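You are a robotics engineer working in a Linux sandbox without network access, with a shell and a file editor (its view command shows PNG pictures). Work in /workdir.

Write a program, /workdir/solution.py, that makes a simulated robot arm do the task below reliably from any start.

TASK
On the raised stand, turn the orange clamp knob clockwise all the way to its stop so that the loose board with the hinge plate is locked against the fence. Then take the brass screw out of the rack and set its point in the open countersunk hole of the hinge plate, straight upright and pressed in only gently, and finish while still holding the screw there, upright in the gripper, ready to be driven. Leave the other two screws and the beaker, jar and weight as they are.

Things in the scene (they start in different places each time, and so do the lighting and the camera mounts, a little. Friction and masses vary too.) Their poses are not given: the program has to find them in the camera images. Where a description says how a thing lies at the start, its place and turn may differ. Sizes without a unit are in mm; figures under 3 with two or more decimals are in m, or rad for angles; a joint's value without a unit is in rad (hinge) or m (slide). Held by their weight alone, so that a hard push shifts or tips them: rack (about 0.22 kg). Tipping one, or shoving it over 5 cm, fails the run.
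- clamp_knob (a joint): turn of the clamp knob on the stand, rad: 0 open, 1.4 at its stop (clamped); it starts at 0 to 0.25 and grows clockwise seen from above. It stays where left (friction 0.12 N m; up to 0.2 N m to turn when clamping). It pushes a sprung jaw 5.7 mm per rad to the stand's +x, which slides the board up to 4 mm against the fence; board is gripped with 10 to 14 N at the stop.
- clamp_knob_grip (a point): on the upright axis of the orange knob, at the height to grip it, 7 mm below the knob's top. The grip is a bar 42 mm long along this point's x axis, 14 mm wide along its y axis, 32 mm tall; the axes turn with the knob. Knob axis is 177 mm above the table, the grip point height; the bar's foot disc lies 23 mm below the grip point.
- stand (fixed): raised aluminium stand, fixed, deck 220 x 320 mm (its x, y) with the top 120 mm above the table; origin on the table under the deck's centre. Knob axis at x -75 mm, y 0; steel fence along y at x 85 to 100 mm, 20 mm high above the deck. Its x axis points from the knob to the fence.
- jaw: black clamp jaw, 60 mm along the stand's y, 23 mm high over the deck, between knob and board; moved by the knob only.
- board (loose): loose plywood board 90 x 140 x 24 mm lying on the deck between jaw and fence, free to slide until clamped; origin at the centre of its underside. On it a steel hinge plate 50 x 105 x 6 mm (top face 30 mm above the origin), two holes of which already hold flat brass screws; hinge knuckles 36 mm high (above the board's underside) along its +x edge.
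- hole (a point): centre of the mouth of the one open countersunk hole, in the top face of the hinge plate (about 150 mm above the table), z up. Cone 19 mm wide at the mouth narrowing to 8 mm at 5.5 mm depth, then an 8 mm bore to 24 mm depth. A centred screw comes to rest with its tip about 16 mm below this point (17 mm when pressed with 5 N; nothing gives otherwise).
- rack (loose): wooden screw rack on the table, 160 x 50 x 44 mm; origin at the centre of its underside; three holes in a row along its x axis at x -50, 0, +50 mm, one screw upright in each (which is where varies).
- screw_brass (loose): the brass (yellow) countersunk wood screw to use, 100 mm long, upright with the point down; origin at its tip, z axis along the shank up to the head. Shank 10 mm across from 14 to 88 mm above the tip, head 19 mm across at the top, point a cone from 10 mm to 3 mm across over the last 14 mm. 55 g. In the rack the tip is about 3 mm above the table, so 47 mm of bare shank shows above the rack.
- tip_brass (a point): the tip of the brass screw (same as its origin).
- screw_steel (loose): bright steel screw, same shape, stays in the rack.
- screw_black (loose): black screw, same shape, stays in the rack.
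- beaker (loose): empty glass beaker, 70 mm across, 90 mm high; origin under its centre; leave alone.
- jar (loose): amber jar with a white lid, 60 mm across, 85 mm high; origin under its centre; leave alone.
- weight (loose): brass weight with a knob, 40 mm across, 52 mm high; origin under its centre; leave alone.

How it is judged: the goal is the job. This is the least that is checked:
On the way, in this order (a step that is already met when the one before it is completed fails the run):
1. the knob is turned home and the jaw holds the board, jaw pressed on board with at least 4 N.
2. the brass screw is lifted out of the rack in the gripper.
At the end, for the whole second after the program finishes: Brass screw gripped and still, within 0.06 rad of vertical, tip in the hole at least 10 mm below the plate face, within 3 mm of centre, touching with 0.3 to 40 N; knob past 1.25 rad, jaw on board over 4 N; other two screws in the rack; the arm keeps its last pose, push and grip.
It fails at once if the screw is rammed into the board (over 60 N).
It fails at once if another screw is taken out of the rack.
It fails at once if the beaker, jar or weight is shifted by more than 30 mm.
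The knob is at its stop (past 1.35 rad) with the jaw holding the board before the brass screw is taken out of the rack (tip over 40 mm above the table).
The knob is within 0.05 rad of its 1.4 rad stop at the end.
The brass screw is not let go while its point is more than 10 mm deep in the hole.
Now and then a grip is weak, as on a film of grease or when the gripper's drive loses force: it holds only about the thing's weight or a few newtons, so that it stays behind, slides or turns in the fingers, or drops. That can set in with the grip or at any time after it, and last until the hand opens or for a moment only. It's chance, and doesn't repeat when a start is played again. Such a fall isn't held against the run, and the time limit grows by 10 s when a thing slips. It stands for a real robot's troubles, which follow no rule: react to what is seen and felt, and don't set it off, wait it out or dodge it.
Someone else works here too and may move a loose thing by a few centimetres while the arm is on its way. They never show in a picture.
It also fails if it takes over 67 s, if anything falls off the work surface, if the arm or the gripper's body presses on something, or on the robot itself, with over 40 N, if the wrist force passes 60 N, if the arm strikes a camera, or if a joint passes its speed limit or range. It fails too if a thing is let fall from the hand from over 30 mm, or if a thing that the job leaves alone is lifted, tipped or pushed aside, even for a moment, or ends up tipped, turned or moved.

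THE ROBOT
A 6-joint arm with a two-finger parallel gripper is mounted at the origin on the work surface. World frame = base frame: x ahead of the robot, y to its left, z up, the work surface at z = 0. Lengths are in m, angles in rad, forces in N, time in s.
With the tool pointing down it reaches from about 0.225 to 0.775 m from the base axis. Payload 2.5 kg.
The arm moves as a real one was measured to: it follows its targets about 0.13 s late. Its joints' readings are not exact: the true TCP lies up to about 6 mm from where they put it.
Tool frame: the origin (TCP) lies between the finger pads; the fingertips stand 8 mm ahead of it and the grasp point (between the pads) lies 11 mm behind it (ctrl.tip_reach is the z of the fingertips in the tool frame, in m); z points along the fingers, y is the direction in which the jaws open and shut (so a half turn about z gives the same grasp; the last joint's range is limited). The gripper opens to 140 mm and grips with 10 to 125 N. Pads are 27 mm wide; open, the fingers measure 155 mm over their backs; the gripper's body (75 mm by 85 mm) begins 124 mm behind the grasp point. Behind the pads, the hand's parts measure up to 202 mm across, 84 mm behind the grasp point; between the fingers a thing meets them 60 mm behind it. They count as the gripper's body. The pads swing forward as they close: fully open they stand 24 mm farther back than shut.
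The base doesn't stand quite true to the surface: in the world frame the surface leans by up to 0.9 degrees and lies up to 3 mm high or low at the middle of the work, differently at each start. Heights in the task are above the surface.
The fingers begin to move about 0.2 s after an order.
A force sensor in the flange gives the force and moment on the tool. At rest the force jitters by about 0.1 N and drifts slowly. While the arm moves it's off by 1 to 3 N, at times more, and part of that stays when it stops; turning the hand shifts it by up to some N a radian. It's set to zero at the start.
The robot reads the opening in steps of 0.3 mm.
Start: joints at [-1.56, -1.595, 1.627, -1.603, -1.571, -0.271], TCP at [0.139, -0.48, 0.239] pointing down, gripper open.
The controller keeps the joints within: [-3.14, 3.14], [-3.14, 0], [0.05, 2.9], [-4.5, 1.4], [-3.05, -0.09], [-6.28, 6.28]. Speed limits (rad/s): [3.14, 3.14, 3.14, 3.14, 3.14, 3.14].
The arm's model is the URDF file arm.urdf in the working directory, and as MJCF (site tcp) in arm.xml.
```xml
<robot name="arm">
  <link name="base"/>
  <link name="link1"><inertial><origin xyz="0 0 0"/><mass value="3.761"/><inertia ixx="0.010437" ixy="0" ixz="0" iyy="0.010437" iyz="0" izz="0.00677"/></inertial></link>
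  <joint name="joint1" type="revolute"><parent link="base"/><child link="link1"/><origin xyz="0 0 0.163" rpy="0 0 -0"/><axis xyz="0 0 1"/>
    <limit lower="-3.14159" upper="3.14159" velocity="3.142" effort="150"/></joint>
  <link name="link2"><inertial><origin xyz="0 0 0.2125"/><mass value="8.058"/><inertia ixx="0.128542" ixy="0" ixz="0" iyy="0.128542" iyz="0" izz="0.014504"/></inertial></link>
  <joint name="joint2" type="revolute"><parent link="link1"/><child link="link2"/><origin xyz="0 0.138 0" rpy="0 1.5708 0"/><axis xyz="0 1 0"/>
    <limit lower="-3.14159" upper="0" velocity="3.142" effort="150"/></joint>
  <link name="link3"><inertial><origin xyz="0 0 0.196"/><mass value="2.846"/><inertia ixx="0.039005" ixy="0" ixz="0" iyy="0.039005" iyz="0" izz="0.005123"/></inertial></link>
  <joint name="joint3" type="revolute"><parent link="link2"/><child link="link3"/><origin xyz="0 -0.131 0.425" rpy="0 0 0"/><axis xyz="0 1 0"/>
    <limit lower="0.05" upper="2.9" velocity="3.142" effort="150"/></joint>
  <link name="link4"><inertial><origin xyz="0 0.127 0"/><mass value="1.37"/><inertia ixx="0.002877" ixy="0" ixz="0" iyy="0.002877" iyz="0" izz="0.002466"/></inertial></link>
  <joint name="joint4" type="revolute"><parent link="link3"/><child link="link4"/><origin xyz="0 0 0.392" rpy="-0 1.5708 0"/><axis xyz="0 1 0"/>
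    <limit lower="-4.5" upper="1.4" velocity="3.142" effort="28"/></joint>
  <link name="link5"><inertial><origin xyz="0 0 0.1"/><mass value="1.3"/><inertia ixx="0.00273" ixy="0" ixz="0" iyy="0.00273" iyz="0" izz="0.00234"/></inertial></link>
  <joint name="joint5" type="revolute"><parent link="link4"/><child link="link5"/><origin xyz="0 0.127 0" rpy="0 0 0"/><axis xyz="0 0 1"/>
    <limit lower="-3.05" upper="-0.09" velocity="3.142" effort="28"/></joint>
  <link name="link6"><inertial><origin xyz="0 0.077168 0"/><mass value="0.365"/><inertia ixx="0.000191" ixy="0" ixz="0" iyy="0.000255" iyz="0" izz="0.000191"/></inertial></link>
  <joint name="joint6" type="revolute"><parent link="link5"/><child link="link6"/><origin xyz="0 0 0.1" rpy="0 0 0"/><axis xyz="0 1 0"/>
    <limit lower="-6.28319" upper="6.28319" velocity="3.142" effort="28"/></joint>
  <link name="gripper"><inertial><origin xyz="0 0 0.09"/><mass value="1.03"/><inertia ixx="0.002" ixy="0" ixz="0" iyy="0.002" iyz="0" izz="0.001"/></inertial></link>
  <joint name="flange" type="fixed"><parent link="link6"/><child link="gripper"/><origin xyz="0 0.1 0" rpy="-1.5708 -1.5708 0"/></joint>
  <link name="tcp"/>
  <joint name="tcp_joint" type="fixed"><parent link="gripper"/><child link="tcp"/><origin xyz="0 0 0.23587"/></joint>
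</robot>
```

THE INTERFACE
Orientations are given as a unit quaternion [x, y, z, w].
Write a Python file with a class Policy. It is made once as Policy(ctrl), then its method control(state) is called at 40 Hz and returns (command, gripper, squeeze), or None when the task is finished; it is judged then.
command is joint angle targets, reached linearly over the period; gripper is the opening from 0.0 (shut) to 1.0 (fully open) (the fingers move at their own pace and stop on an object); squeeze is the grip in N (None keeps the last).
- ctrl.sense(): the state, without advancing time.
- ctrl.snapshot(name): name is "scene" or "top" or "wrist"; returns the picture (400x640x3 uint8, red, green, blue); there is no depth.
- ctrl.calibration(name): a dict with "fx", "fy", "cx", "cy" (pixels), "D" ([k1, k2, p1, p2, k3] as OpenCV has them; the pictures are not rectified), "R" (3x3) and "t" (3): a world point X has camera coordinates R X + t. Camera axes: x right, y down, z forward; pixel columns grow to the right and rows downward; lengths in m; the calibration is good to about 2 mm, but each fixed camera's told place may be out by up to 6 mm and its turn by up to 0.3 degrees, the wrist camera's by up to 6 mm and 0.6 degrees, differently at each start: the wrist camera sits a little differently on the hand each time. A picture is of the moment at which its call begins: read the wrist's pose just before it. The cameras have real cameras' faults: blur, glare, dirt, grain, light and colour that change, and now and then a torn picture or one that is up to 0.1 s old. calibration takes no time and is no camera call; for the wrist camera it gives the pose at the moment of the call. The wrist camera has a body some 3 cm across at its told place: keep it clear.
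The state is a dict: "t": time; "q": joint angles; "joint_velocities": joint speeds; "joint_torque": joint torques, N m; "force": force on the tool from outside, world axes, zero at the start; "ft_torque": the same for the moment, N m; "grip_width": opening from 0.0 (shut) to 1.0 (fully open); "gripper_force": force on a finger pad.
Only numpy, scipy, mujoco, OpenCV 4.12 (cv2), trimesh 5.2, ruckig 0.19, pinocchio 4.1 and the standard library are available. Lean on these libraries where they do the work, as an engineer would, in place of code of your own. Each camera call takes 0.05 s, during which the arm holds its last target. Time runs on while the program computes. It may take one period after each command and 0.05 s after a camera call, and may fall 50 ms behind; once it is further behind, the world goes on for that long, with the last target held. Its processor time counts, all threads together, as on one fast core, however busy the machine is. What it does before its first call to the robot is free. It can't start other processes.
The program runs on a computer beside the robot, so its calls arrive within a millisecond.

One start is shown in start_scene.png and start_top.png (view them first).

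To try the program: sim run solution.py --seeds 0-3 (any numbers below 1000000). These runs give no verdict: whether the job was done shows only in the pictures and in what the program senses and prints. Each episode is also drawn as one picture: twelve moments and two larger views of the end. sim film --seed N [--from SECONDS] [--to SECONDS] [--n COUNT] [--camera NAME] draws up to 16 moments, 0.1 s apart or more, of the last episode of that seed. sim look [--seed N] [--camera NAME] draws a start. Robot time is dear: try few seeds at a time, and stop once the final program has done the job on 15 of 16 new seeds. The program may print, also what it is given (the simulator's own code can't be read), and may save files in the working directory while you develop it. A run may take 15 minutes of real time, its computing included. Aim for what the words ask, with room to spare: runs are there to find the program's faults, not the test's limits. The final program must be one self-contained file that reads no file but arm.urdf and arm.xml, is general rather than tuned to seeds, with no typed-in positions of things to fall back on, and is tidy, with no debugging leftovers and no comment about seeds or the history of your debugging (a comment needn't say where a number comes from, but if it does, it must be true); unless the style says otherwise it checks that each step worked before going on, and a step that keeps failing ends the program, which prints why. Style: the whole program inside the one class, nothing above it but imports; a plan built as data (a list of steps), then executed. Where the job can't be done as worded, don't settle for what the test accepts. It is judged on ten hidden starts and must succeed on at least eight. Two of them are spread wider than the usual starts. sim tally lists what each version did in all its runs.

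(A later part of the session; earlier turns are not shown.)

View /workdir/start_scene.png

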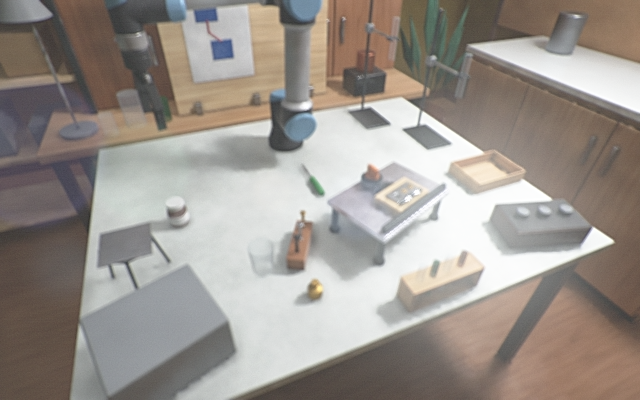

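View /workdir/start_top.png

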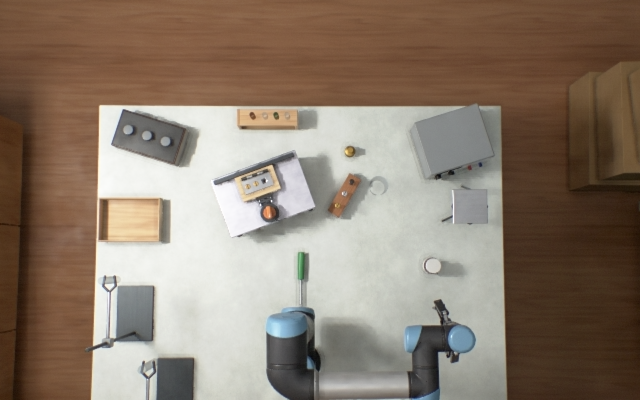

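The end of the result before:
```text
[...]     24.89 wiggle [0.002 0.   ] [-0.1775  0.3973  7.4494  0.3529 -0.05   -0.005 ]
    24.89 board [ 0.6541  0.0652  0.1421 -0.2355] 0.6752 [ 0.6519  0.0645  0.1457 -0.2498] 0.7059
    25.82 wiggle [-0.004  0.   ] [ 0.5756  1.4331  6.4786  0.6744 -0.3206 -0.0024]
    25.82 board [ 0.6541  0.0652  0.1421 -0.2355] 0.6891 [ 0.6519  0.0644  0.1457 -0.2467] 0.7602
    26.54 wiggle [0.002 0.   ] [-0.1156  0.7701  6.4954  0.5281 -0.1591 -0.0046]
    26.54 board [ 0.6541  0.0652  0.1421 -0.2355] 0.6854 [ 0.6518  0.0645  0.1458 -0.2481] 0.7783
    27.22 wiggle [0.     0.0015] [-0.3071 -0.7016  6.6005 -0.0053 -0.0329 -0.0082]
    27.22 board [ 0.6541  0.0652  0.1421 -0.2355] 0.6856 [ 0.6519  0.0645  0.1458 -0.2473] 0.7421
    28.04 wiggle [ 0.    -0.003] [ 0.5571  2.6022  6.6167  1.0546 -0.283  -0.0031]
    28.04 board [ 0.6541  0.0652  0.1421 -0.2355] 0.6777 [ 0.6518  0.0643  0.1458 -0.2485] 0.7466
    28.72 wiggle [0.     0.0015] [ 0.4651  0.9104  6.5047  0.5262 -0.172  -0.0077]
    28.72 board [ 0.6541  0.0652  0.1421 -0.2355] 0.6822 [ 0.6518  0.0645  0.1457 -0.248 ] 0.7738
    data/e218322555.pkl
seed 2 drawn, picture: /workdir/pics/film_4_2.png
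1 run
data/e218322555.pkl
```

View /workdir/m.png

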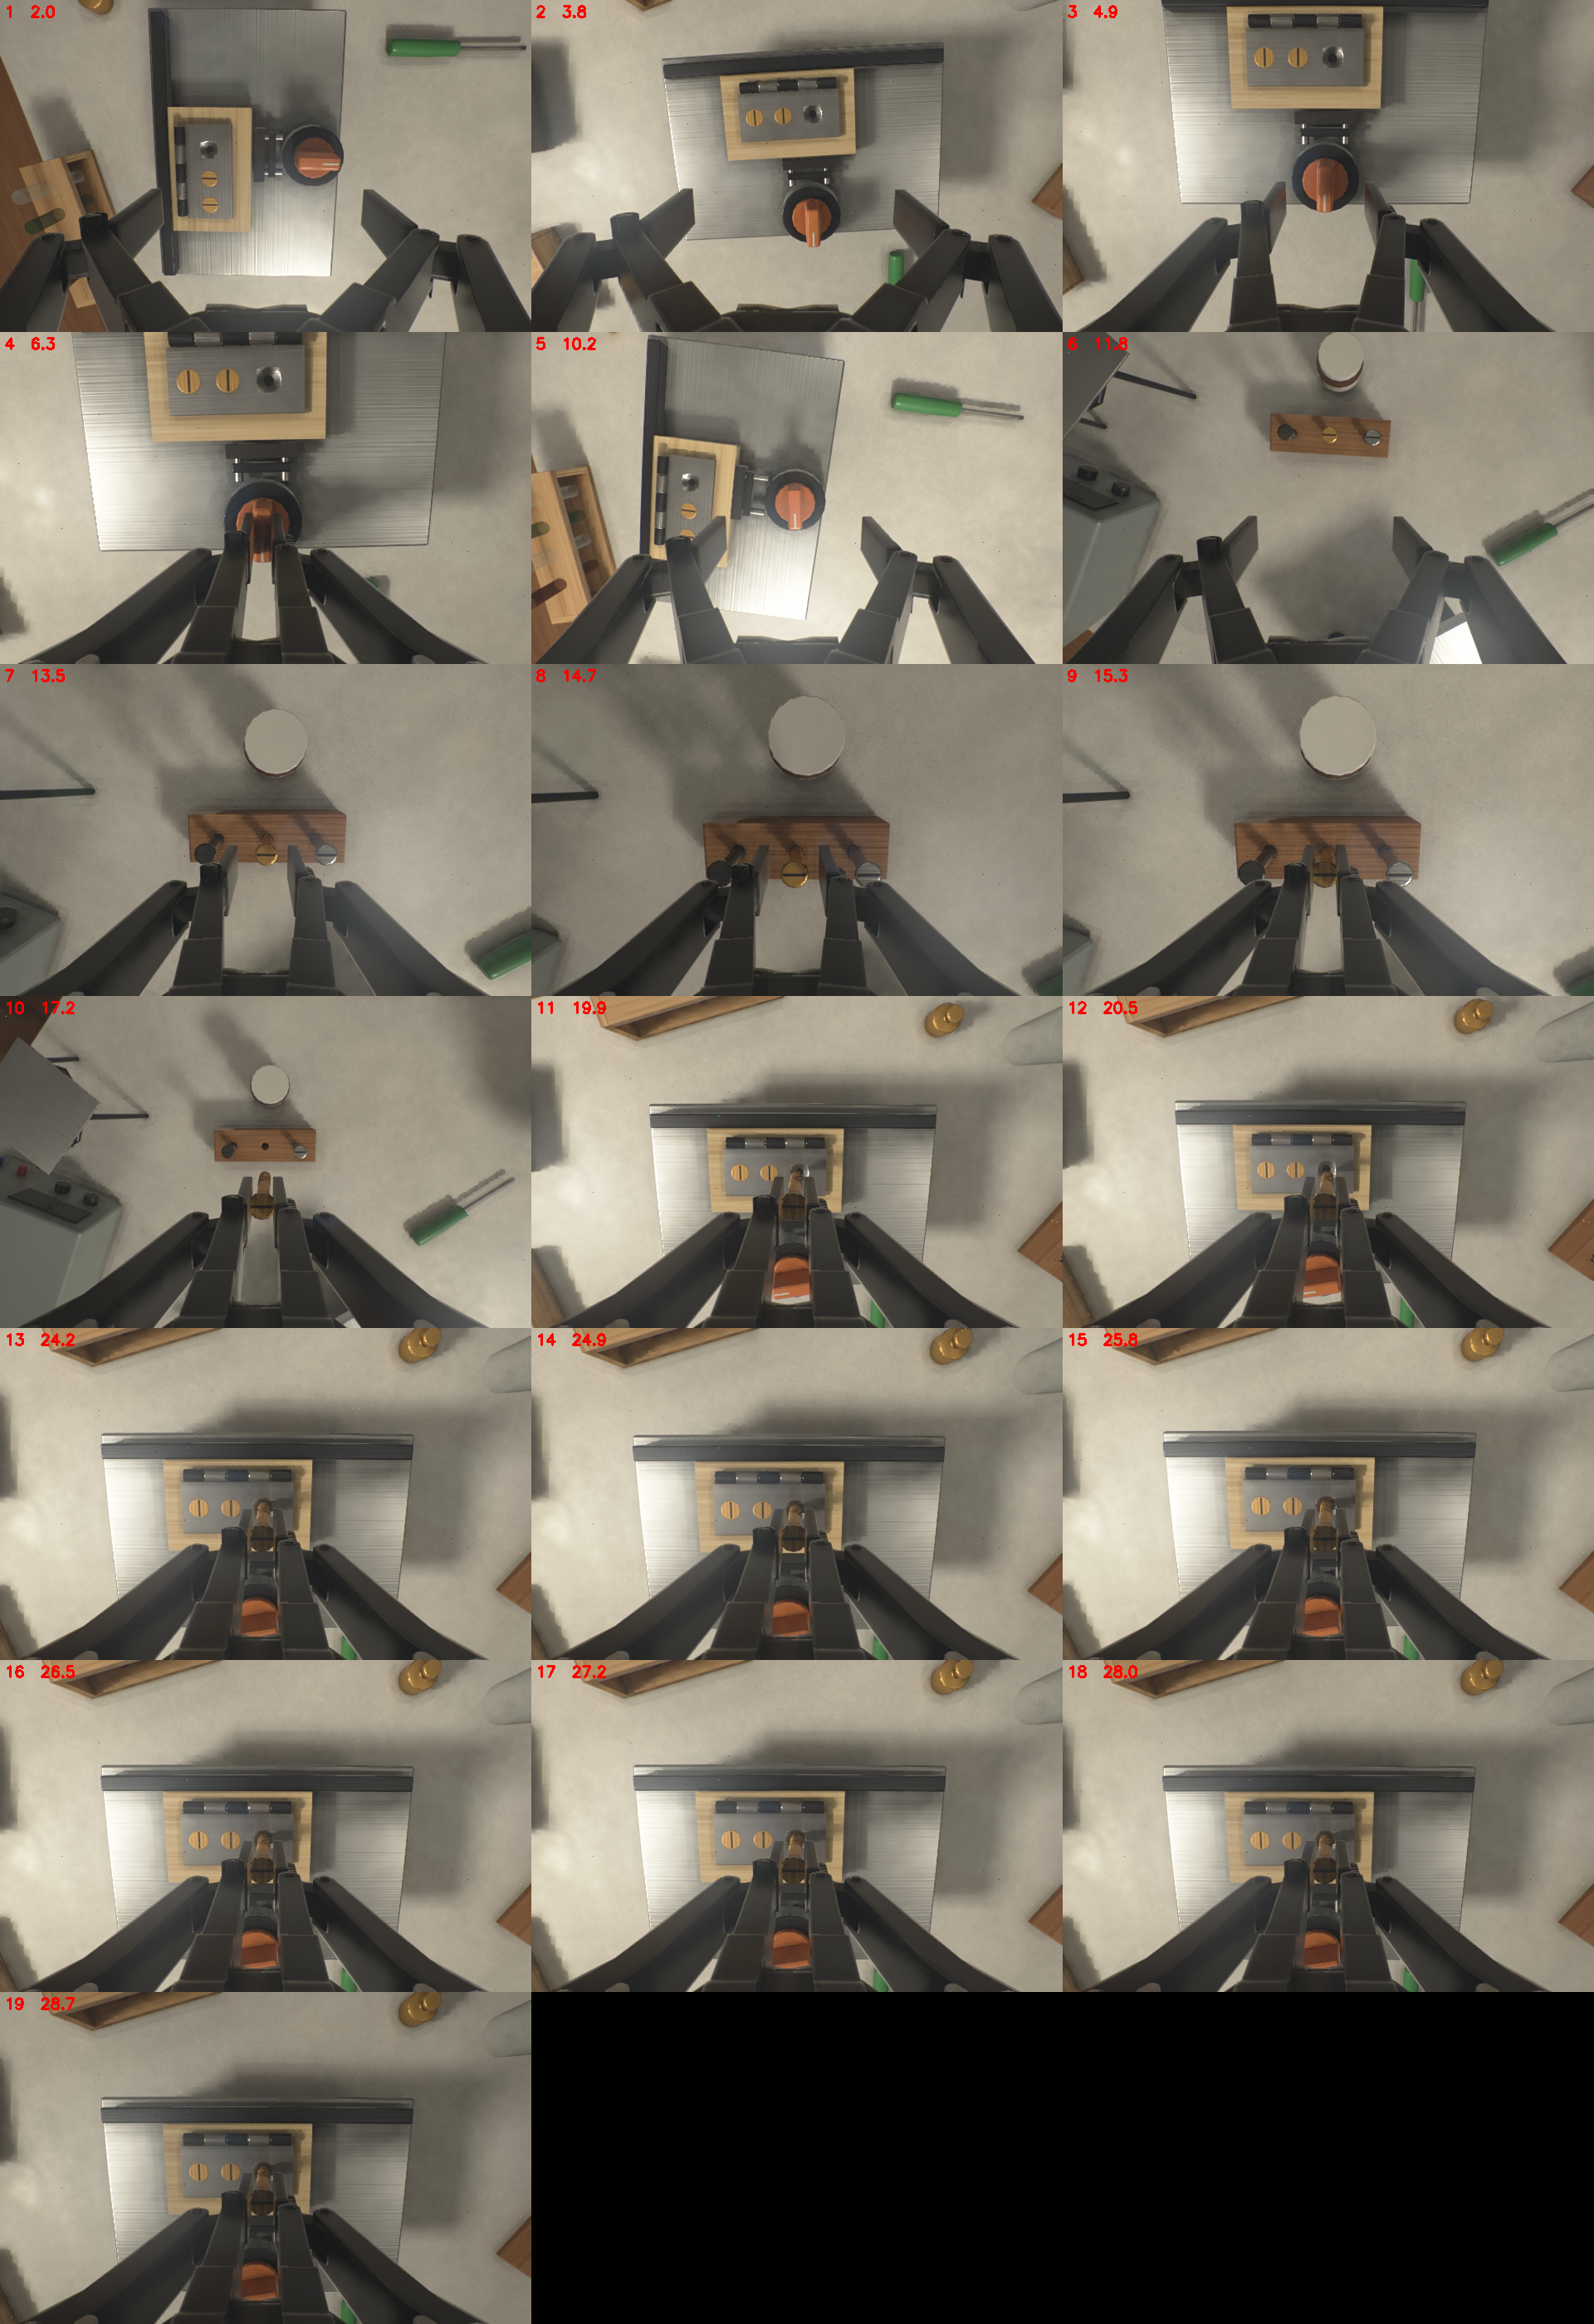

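```bash
cd /workdir; python dev/log.py -1 5.7 9.4 4; echo; python dev/log.py -1 14.7 17.3 4; echo; python dev/log.py -1 20.3 24.3 5
python - <<'E'
import pickle,cv2,numpy as np
L,P,_=pickle.load(open('data/e218322555.pkl','rb'))
I=[cv2.resize(np.clip(P[i]['img'][170:300,265:365,::-1]*1.7,0,255).astype('u1'),None,fx=5.5,fy=5.5,interpolation=cv2.INTER_CUBIC) for i in (8,9,10,11,12,13)]
cv2.imwrite('m.png',np.vstack([np.hstack(I[:3]),np.hstack(I[3:])]))
E
```

View /workdir/m.png

View /workdir/pics/film_4_2.png

```text
5.72 cmd 537.8 76.5 171.0 -0.257 | 537.7 76.5 171.6 | F 0.16 1.87 0.38 M -0.026 0.005 0.001 | w 40.0 g 0.0 q6 0.149
5.82 cmd 537.8 76.5 171.0 -0.257 | 537.8 76.5 171.1 | F 0.04 2.04 0.44 M -0.018 0.010 -0.019 | w 40.0 g 0.0 q6 0.149
5.92 cmd 537.8 76.5 171.0 -0.257 | 537.8 76.5 171.0 | F -0.15 2.04 0.70 M -0.055 -0.004 -0.030 | w 40.0 g 0.0 q6 0.149
6.02 cmd 537.8 76.5 171.0 -0.257 | 537.8 76.5 171.0 | F -0.17 2.02 0.64 M -0.021 0.000 -0.016 | w 40.0 g 0.0 q6 0.149
6.12 cmd 537.8 76.5 171.0 -0.257 | 537.8 76.5 171.0 | F -0.22 2.03 0.61 M -0.017 -0.004 0.003 | w 17.6 g 0.0 q6 0.149
6.22 cmd 537.8 76.5 171.0 -0.257 | 537.8 76.3 171.2 | F -1.63 0.31 3.22 M -0.485 0.593 -0.041 | w 12.5 g 31.7 q6 0.149
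6.32 cmd 537.8 76.5 171.0 -0.257 | 537.8 76.3 171.2 | F -1.69 0.37 3.21 M -0.471 0.587 -0.043 | w 12.5 g 31.7 q6 0.149
6.47 cmd 537.8 76.5 171.0 -0.357 | 537.8 76.3 171.2 | F -1.79 0.93 3.34 M -0.504 0.586 0.107 | w 12.5 g 31.7 q6 0.167
6.57 cmd 537.8 76.5 171.0 -0.457 | 537.8 76.3 171.2 | F -1.07 0.37 2.61 M -0.535 0.616 0.107 | w 12.5 g 31.8 q6 0.241
6.67 cmd 537.8 76.5 171.0 -0.557 | 537.8 76.3 171.2 | F -2.42 -0.67 2.34 M -0.551 0.654 0.129 | w 12.5 g 31.8 q6 0.334
6.77 cmd 537.8 76.5 171.0 -0.657 | 537.8 76.2 171.2 | F -0.38 0.18 2.96 M -0.570 0.710 0.117 | w 12.5 g 31.8 q6 0.433
6.87 cmd 537.8 76.5 171.0 -0.757 | 537.8 76.2 171.2 | F -1.32 -0.36 4.26 M -0.599 0.764 0.113 | w 12.5 g 31.8 q6 0.533
6.97 cmd 537.8 76.5 171.0 -0.857 | 537.8 76.2 171.2 | F -1.72 -1.11 3.54 M -0.619 0.796 0.126 | w 12.5 g 31.8 q6 0.632
7.07 cmd 537.8 76.5 171.0 -0.957 | 537.8 76.2 171.2 | F -2.27 -1.02 3.38 M -0.619 0.848 0.133 | w 12.5 g 31.8 q6 0.732
7.17 cmd 537.8 76.5 171.0 -1.057 | 537.7 76.2 171.2 | F -1.56 -1.35 3.94 M -0.633 0.899 0.135 | w 12.5 g 31.8 q6 0.832
7.27 cmd 537.8 76.5 171.0 -1.157 | 537.7 76.2 171.2 | F -2.47 -2.46 4.89 M -0.625 0.954 0.146 | w 12.5 g 31.8 q6 0.932
7.37 cmd 537.8 76.5 171.0 -1.257 | 537.7 76.2 171.2 | F -2.98 -1.48 4.01 M -0.628 1.013 0.136 | w 12.5 g 31.9 q6 1.032
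7.47 cmd 537.8 76.5 171.0 -1.357 | 537.7 76.2 171.2 | F -2.56 -2.45 3.91 M -0.608 1.066 0.144 | w 12.5 g 31.9 q6 1.132
7.57 cmd 537.8 76.5 171.0 -1.436 | 537.7 76.2 171.2 | F -2.93 -2.37 4.66 M -0.597 1.091 0.166 | w 12.5 g 31.9 q6 1.230
7.67 cmd 537.8 76.5 171.0 -1.488 | 537.7 76.2 171.2 | F -2.64 -2.56 3.98 M -0.588 1.142 0.166 | w 12.5 g 31.9 q6 1.310
7.77 cmd 537.8 76.5 171.0 -1.522 | 537.7 76.2 171.2 | F -4.09 -2.44 3.90 M -0.583 1.180 0.186 | w 12.5 g 31.9 q6 1.367
7.87 cmd 537.8 76.5 171.0 -1.548 | 537.7 76.2 171.2 | F -4.13 -2.89 4.19 M -0.573 1.169 0.192 | w 12.5 g 31.9 q6 1.405
7.97 cmd 537.8 76.5 171.0 -1.573 | 537.7 76.3 171.2 | F -3.54 -3.32 4.53 M -0.567 1.203 0.195 | w 12.5 g 31.9 q6 1.434
8.07 cmd 537.8 76.5 171.0 -1.598 | 537.7 76.2 171.2 | F -3.81 -2.32 4.88 M -0.571 1.219 0.190 | w 12.5 g 31.9 q6 1.460
8.17 cmd 537.8 76.5 171.0 -1.623 | 537.6 76.2 171.2 | F -3.57 -3.45 4.32 M -0.573 1.217 0.197 | w 12.5 g 31.9 q6 1.485
8.27 cmd 537.8 76.5 171.0 -1.648 | 537.7 76.2 171.2 | F -4.23 -2.80 4.02 M -0.554 1.225 0.204 | w 12.5 g 31.9 q6 1.510
8.37 cmd 537.8 76.5 171.0 -1.673 | 537.6 76.2 171.2 | F -4.03 -2.94 4.38 M -0.548 1.240 0.389 | w 12.5 g 32.1 q6 1.535
8.47 cmd 537.8 76.5 171.0 -1.679 | 537.7 76.3 171.2 | F -2.91 -3.73 4.46 M -0.649 1.195 0.923 | w 12.5 g 36.7 q6 1.558
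8.57 cmd 537.8 76.5 171.0 -1.679 | 537.7 76.3 171.2 | F -3.57 -3.75 4.36 M -0.672 1.201 1.058 | w 12.5 g 39.4 q6 1.567
8.67 cmd 537.8 76.5 171.0 -1.679 | 537.7 76.3 171.2 | F -3.67 -3.83 4.47 M -0.677 1.184 1.103 | w 12.5 g 40.1 q6 1.569
8.77 cmd 537.8 76.5 171.0 -1.679 | 537.7 76.3 171.2 | F -3.87 -3.85 4.27 M -0.681 1.191 1.122 | w 12.5 g 40.2 q6 1.570
8.87 cmd 537.8 76.5 171.0 -1.679 | 537.7 76.3 171.2 | F -3.61 -3.70 4.63 M -0.682 1.190 1.127 | w 12.5 g 40.3 q6 1.570
8.97 cmd 537.8 76.5 171.0 -1.679 | 537.8 76.4 171.1 | F -0.30 -1.12 -0.20 M 0.027 -0.016 0.027 | w 28.5 g 0.0 q6 1.571
9.07 cmd 537.8 76.5 171.0 -1.679 | 537.8 76.5 171.0 | F -0.31 -1.33 -0.01 M -0.005 0.002 0.024 | w 49.6 g 0.0 q6 1.571
9.17 cmd 537.8 76.5 171.0 -1.679 | 537.8 76.5 171.0 | F -0.40 -1.07 -0.00 M -0.007 0.008 0.016 | w 49.9 g 0.0 q6 1.571
9.27 cmd 537.8 76.5 171.7 -1.679 | 537.8 76.5 171.0 | F -0.31 -1.15 -0.00 M 0.001 -0.010 0.023 | w 49.9 g 0.0 q6 1.571
9.37 cmd 537.8 76.5 179.9 -1.679 | 537.7 76.5 172.1 | F -0.43 -0.63 -0.87 M -0.002 0.000 -0.004 | w 49.9 g 0.0 q6 1.571

14.72 cmd 420.1 -346.7 71.6 -2.413 | 420.1 -346.7 71.7 | F -1.78 -1.33 0.20 M 0.007 -0.018 0.034 | w 38.1 g 0.0 q6 1.474
14.87 cmd 420.1 -346.7 71.6 -2.413 | 420.1 -346.7 71.6 | F -1.95 -1.37 0.30 M 0.016 -0.020 0.052 | w 38.1 g 0.0 q6 1.474
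14.97 cmd 420.1 -346.7 71.6 -2.413 | 420.1 -346.7 71.7 | F -2.11 -1.31 0.27 M 0.016 -0.027 0.058 | w 38.1 g 0.0 q6 1.474
15.07 cmd 420.1 -346.7 71.6 -2.413 | 420.1 -346.7 71.6 | F -2.16 -1.25 0.45 M 0.007 -0.019 0.027 | w 21.8 g 0.0 q6 1.474
15.17 cmd 420.1 -346.7 71.6 -2.413 | 420.1 -346.7 71.7 | F -2.28 -1.18 0.60 M 0.028 -0.008 0.047 | w 15.4 g 48.6 q6 1.474
15.27 cmd 420.1 -346.7 71.6 -2.413 | 420.1 -346.7 71.7 | F -2.20 -1.33 0.66 M 0.017 0.009 0.037 | w 15.4 g 48.6 q6 1.474
15.42 cmd 420.1 -346.7 72.3 -2.413 | 420.1 -346.7 71.7 | F -2.17 -1.39 0.40 M 0.012 -0.022 0.035 | w 15.4 g 48.6 q6 1.474
15.52 cmd 420.1 -346.7 79.2 -2.413 | 420.0 -346.6 72.8 | F -2.41 -1.56 -0.87 M -0.031 -0.040 0.025 | w 15.4 g 48.6 q6 1.474
15.62 cmd 420.1 -346.7 89.1 -2.413 | 420.0 -346.6 78.5 | F -2.06 -2.28 -0.73 M 0.001 -0.022 0.028 | w 15.4 g 48.6 q6 1.474
15.72 cmd 420.1 -346.7 99.1 -2.413 | 420.0 -346.6 87.6 | F -1.48 -1.41 -0.88 M 0.001 -0.022 0.042 | w 15.4 g 48.6 q6 1.474
15.82 cmd 420.1 -346.7 109.1 -2.413 | 420.1 -346.7 97.5 | F -2.40 -0.82 -0.21 M 0.008 -0.008 0.039 | w 15.4 g 48.6 q6 1.474
15.92 cmd 420.1 -346.7 118.9 -2.413 | 420.1 -346.7 107.4 | F -2.13 -0.07 -0.69 M 0.011 -0.025 0.044 | w 15.4 g 48.6 q6 1.474
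16.02 cmd 420.1 -346.7 123.5 -2.413 | 420.2 -346.8 116.8 | F -1.96 -2.37 0.44 M 0.007 -0.029 0.033 | w 15.4 g 48.6 q6 1.474
16.12 cmd 420.1 -346.7 123.8 -2.413 | 420.2 -346.9 122.0 | F -2.61 -1.29 -0.22 M 0.022 -0.006 0.027 | w 15.4 g 48.6 q6 1.474
16.22 cmd 420.1 -346.7 129.3 -2.413 | 420.1 -346.7 123.9 | F -2.03 -1.86 -1.17 M 0.015 -0.037 0.044 | w 15.4 g 48.6 q6 1.474
16.32 cmd 420.1 -346.7 148.0 -2.413 | 419.9 -346.5 129.6 | F -2.18 -1.34 -2.13 M 0.007 -0.029 0.042 | w 15.4 g 48.6 q6 1.474
16.42 cmd 420.1 -346.7 180.8 -2.413 | 419.9 -346.5 146.6 | F -1.50 -1.92 -2.48 M -0.010 -0.024 0.026 | w 15.4 g 48.6 q6 1.474
16.52 cmd 420.1 -346.7 220.2 -2.413 | 420.2 -346.8 176.5 | F -2.24 -3.18 -1.46 M 0.012 -0.044 0.024 | w 15.4 g 48.6 q6 1.474
16.62 cmd 420.1 -346.7 256.2 -2.413 | 420.5 -347.3 213.7 | F -2.77 -1.07 -1.71 M 0.006 -0.015 0.032 | w 15.4 g 48.6 q6 1.474
16.72 cmd 420.1 -346.7 279.9 -2.413 | 420.7 -347.5 249.1 | F -3.40 -2.71 0.74 M 0.000 -0.022 0.043 | w 15.4 g 48.6 q6 1.474
16.82 cmd 420.1 -346.7 289.1 -2.413 | 420.6 -347.3 274.1 | F -3.42 -2.08 1.83 M 0.010 -0.015 0.042 | w 15.4 g 48.6 q6 1.474
16.92 cmd 420.1 -346.7 290.0 -2.413 | 420.4 -347.0 286.0 | F -1.83 -2.40 1.73 M 0.013 -0.007 0.032 | w 15.4 g 48.6 q6 1.474
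17.02 cmd 420.1 -346.7 290.0 -2.413 | 420.2 -346.8 289.2 | F -1.60 -1.47 -0.87 M 0.010 -0.014 0.043 | w 15.4 g 48.6 q6 1.474
17.12 cmd 420.1 -346.7 290.0 -2.413 | 420.1 -346.7 289.8 | F -2.03 -1.20 -1.13 M 0.002 -0.022 0.049 | w 15.4 g 48.6 q6 1.474
17.22 cmd 420.1 -346.7 290.0 -2.413 | 420.1 -346.7 289.9 | F -2.23 -1.43 -1.16 M -0.000 -0.014 0.035 | w 15.4 g 48.6 q6 1.474

20.32 cmd 646.0 40.0 228.9 -0.235 | 646.2 40.1 229.1 | F -0.07 2.45 -0.36 M -0.042 0.013 -0.006 | w 15.4 g 48.6 q6 0.089
20.44 cmd 646.0 40.0 228.9 -0.235 | 646.0 40.0 228.9 | F -0.05 2.41 -0.44 M -0.027 -0.013 -0.005 | w 15.4 g 48.6 q6 0.089
20.62 cmd 646.0 40.0 228.5 -0.235 | 646.0 40.0 228.9 | F 0.07 2.38 -0.63 M -0.019 -0.006 -0.022 | w 15.4 g 48.6 q6 0.089
20.74 cmd 646.0 40.0 227.5 -0.235 | 646.0 40.0 228.4 | F -0.11 2.40 -0.30 M -0.024 -0.001 -0.030 | w 15.4 g 48.6 q6 0.089
20.87 cmd 646.0 40.0 226.5 -0.235 | 646.0 40.0 227.4 | F -0.14 1.77 -0.49 M -0.024 -0.002 -0.011 | w 15.4 g 48.6 q6 0.089
20.99 cmd 646.0 40.0 225.5 -0.235 | 646.0 40.0 226.4 | F -0.14 2.34 -0.59 M -0.035 -0.007 -0.018 | w 15.4 g 48.6 q6 0.089
21.12 cmd 646.0 40.0 224.5 -0.235 | 645.9 40.0 225.4 | F -0.13 2.66 -0.18 M -0.021 -0.008 -0.022 | w 15.4 g 48.6 q6 0.089
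21.24 cmd 646.0 40.0 223.5 -0.235 | 646.0 40.0 224.4 | F -0.44 2.85 -0.36 M -0.021 0.001 -0.018 | w 15.4 g 48.6 q6 0.089
21.37 cmd 646.0 40.0 222.5 -0.235 | 645.9 40.0 223.4 | F -0.27 2.54 -0.44 M -0.036 0.015 -0.022 | w 15.4 g 48.6 q6 0.089
21.49 cmd 646.0 40.0 221.5 -0.235 | 646.0 40.0 222.4 | F 0.10 2.18 -0.40 M -0.032 -0.009 -0.018 | w 15.4 g 48.6 q6 0.089
21.62 cmd 646.0 40.0 220.5 -0.235 | 646.0 40.0 221.5 | F -0.19 2.45 -0.31 M -0.034 -0.002 -0.010 | w 15.4 g 48.6 q6 0.089
21.74 cmd 646.0 40.0 219.5 -0.235 | 645.9 40.0 220.4 | F -0.16 2.26 0.01 M -0.028 -0.016 -0.014 | w 15.4 g 48.6 q6 0.089
21.87 cmd 646.0 40.0 218.5 -0.235 | 646.0 40.0 219.4 | F 0.15 1.71 -0.15 M -0.017 -0.007 -0.009 | w 15.4 g 48.6 q6 0.089
21.99 cmd 646.0 40.0 217.5 -0.235 | 646.0 40.0 218.4 | F 0.29 1.66 -0.22 M -0.020 0.006 0.005 | w 15.4 g 48.6 q6 0.089
22.12 cmd 646.0 40.0 216.5 -0.235 | 646.0 40.0 217.4 | F 0.19 1.91 0.00 M -0.020 0.010 -0.011 | w 15.4 g 48.6 q6 0.089
22.24 cmd 646.0 40.0 215.5 -0.235 | 646.0 40.0 216.4 | F 0.28 2.02 -0.29 M -0.041 0.004 -0.015 | w 15.4 g 48.6 q6 0.089
22.37 cmd 646.0 40.0 214.5 -0.235 | 646.0 40.0 215.4 | F 0.28 2.10 -0.01 M -0.019 -0.010 -0.011 | w 15.4 g 48.6 q6 0.089
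22.49 cmd 646.0 40.0 213.5 -0.235 | 646.0 40.0 214.4 | F -0.21 1.96 -0.08 M -0.011 -0.020 -0.021 | w 15.4 g 48.6 q6 0.089
22.62 cmd 646.0 40.0 212.5 -0.235 | 646.0 40.0 213.4 | F 0.01 1.69 -0.12 M 0.017 -0.044 -0.025 | w 15.4 g 48.6 q6 0.089
22.74 cmd 646.0 40.0 211.5 -0.235 | 646.0 40.1 212.4 | F -0.10 1.91 0.11 M 0.032 -0.062 0.003 | w 15.4 g 48.6 q6 0.089
22.87 cmd 646.0 40.0 210.5 -0.235 | 646.0 40.1 211.4 | F 0.11 2.42 0.09 M 0.091 -0.095 -0.026 | w 15.4 g 48.6 q6 0.089
22.99 cmd 646.0 40.0 209.5 -0.235 | 646.0 40.1 210.4 | F -0.13 2.62 -0.09 M 0.146 -0.114 -0.015 | w 15.4 g 48.6 q6 0.089
23.12 cmd 646.0 40.0 208.5 -0.235 | 646.0 40.1 209.5 | F -0.12 2.62 0.52 M 0.228 -0.143 -0.019 | w 15.4 g 48.6 q6 0.089
23.24 cmd 646.0 40.0 207.5 -0.235 | 646.0 40.2 208.4 | F 0.04 3.00 0.47 M 0.324 -0.177 -0.022 | w 15.4 g 48.7 q6 0.089
23.37 cmd 646.0 40.0 206.5 -0.235 | 646.0 40.2 207.5 | F 0.14 3.79 1.19 M 0.393 -0.179 -0.011 | w 15.4 g 48.6 q6 0.089
23.49 cmd 646.0 40.0 205.5 -0.235 | 646.1 40.2 206.5 | F 0.09 3.18 2.22 M 0.467 -0.202 -0.015 | w 15.4 g 48.8 q6 0.089
23.62 cmd 646.0 40.0 204.9 -0.235 | 646.3 40.2 205.9 | F 0.24 3.43 6.00 M 0.459 -0.191 -0.008 | w 15.4 g 49.1 q6 0.089
23.74 cmd 646.0 40.0 204.9 -0.235 | 646.4 40.2 205.7 | F -0.04 3.59 7.31 M 0.473 -0.162 -0.015 | w 15.4 g 49.2 q6 0.089
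23.87 cmd 646.0 40.0 204.9 -0.235 | 646.4 40.2 205.7 | F -0.04 3.34 7.41 M 0.465 -0.176 0.001 | w 15.4 g 49.2 q6 0.089
23.99 cmd 646.0 40.0 204.9 -0.235 | 646.4 40.2 205.7 | F -0.13 3.41 7.27 M 0.456 -0.178 -0.005 | w 15.4 g 49.2 q6 0.089
24.12 cmd 646.0 40.0 204.9 -0.235 | 646.4 40.2 205.7 | F -0.00 3.37 7.41 M 0.453 -0.179 -0.022 | w 15.4 g 49.2 q6 0.089
24.29 cmd 646.4 40.0 204.9 -0.235 | 646.4 40.1 205.7 | F -0.24 3.56 7.40 M 0.469 -0.139 -0.010 | w 15.4 g 49.2 q6 0.089
```

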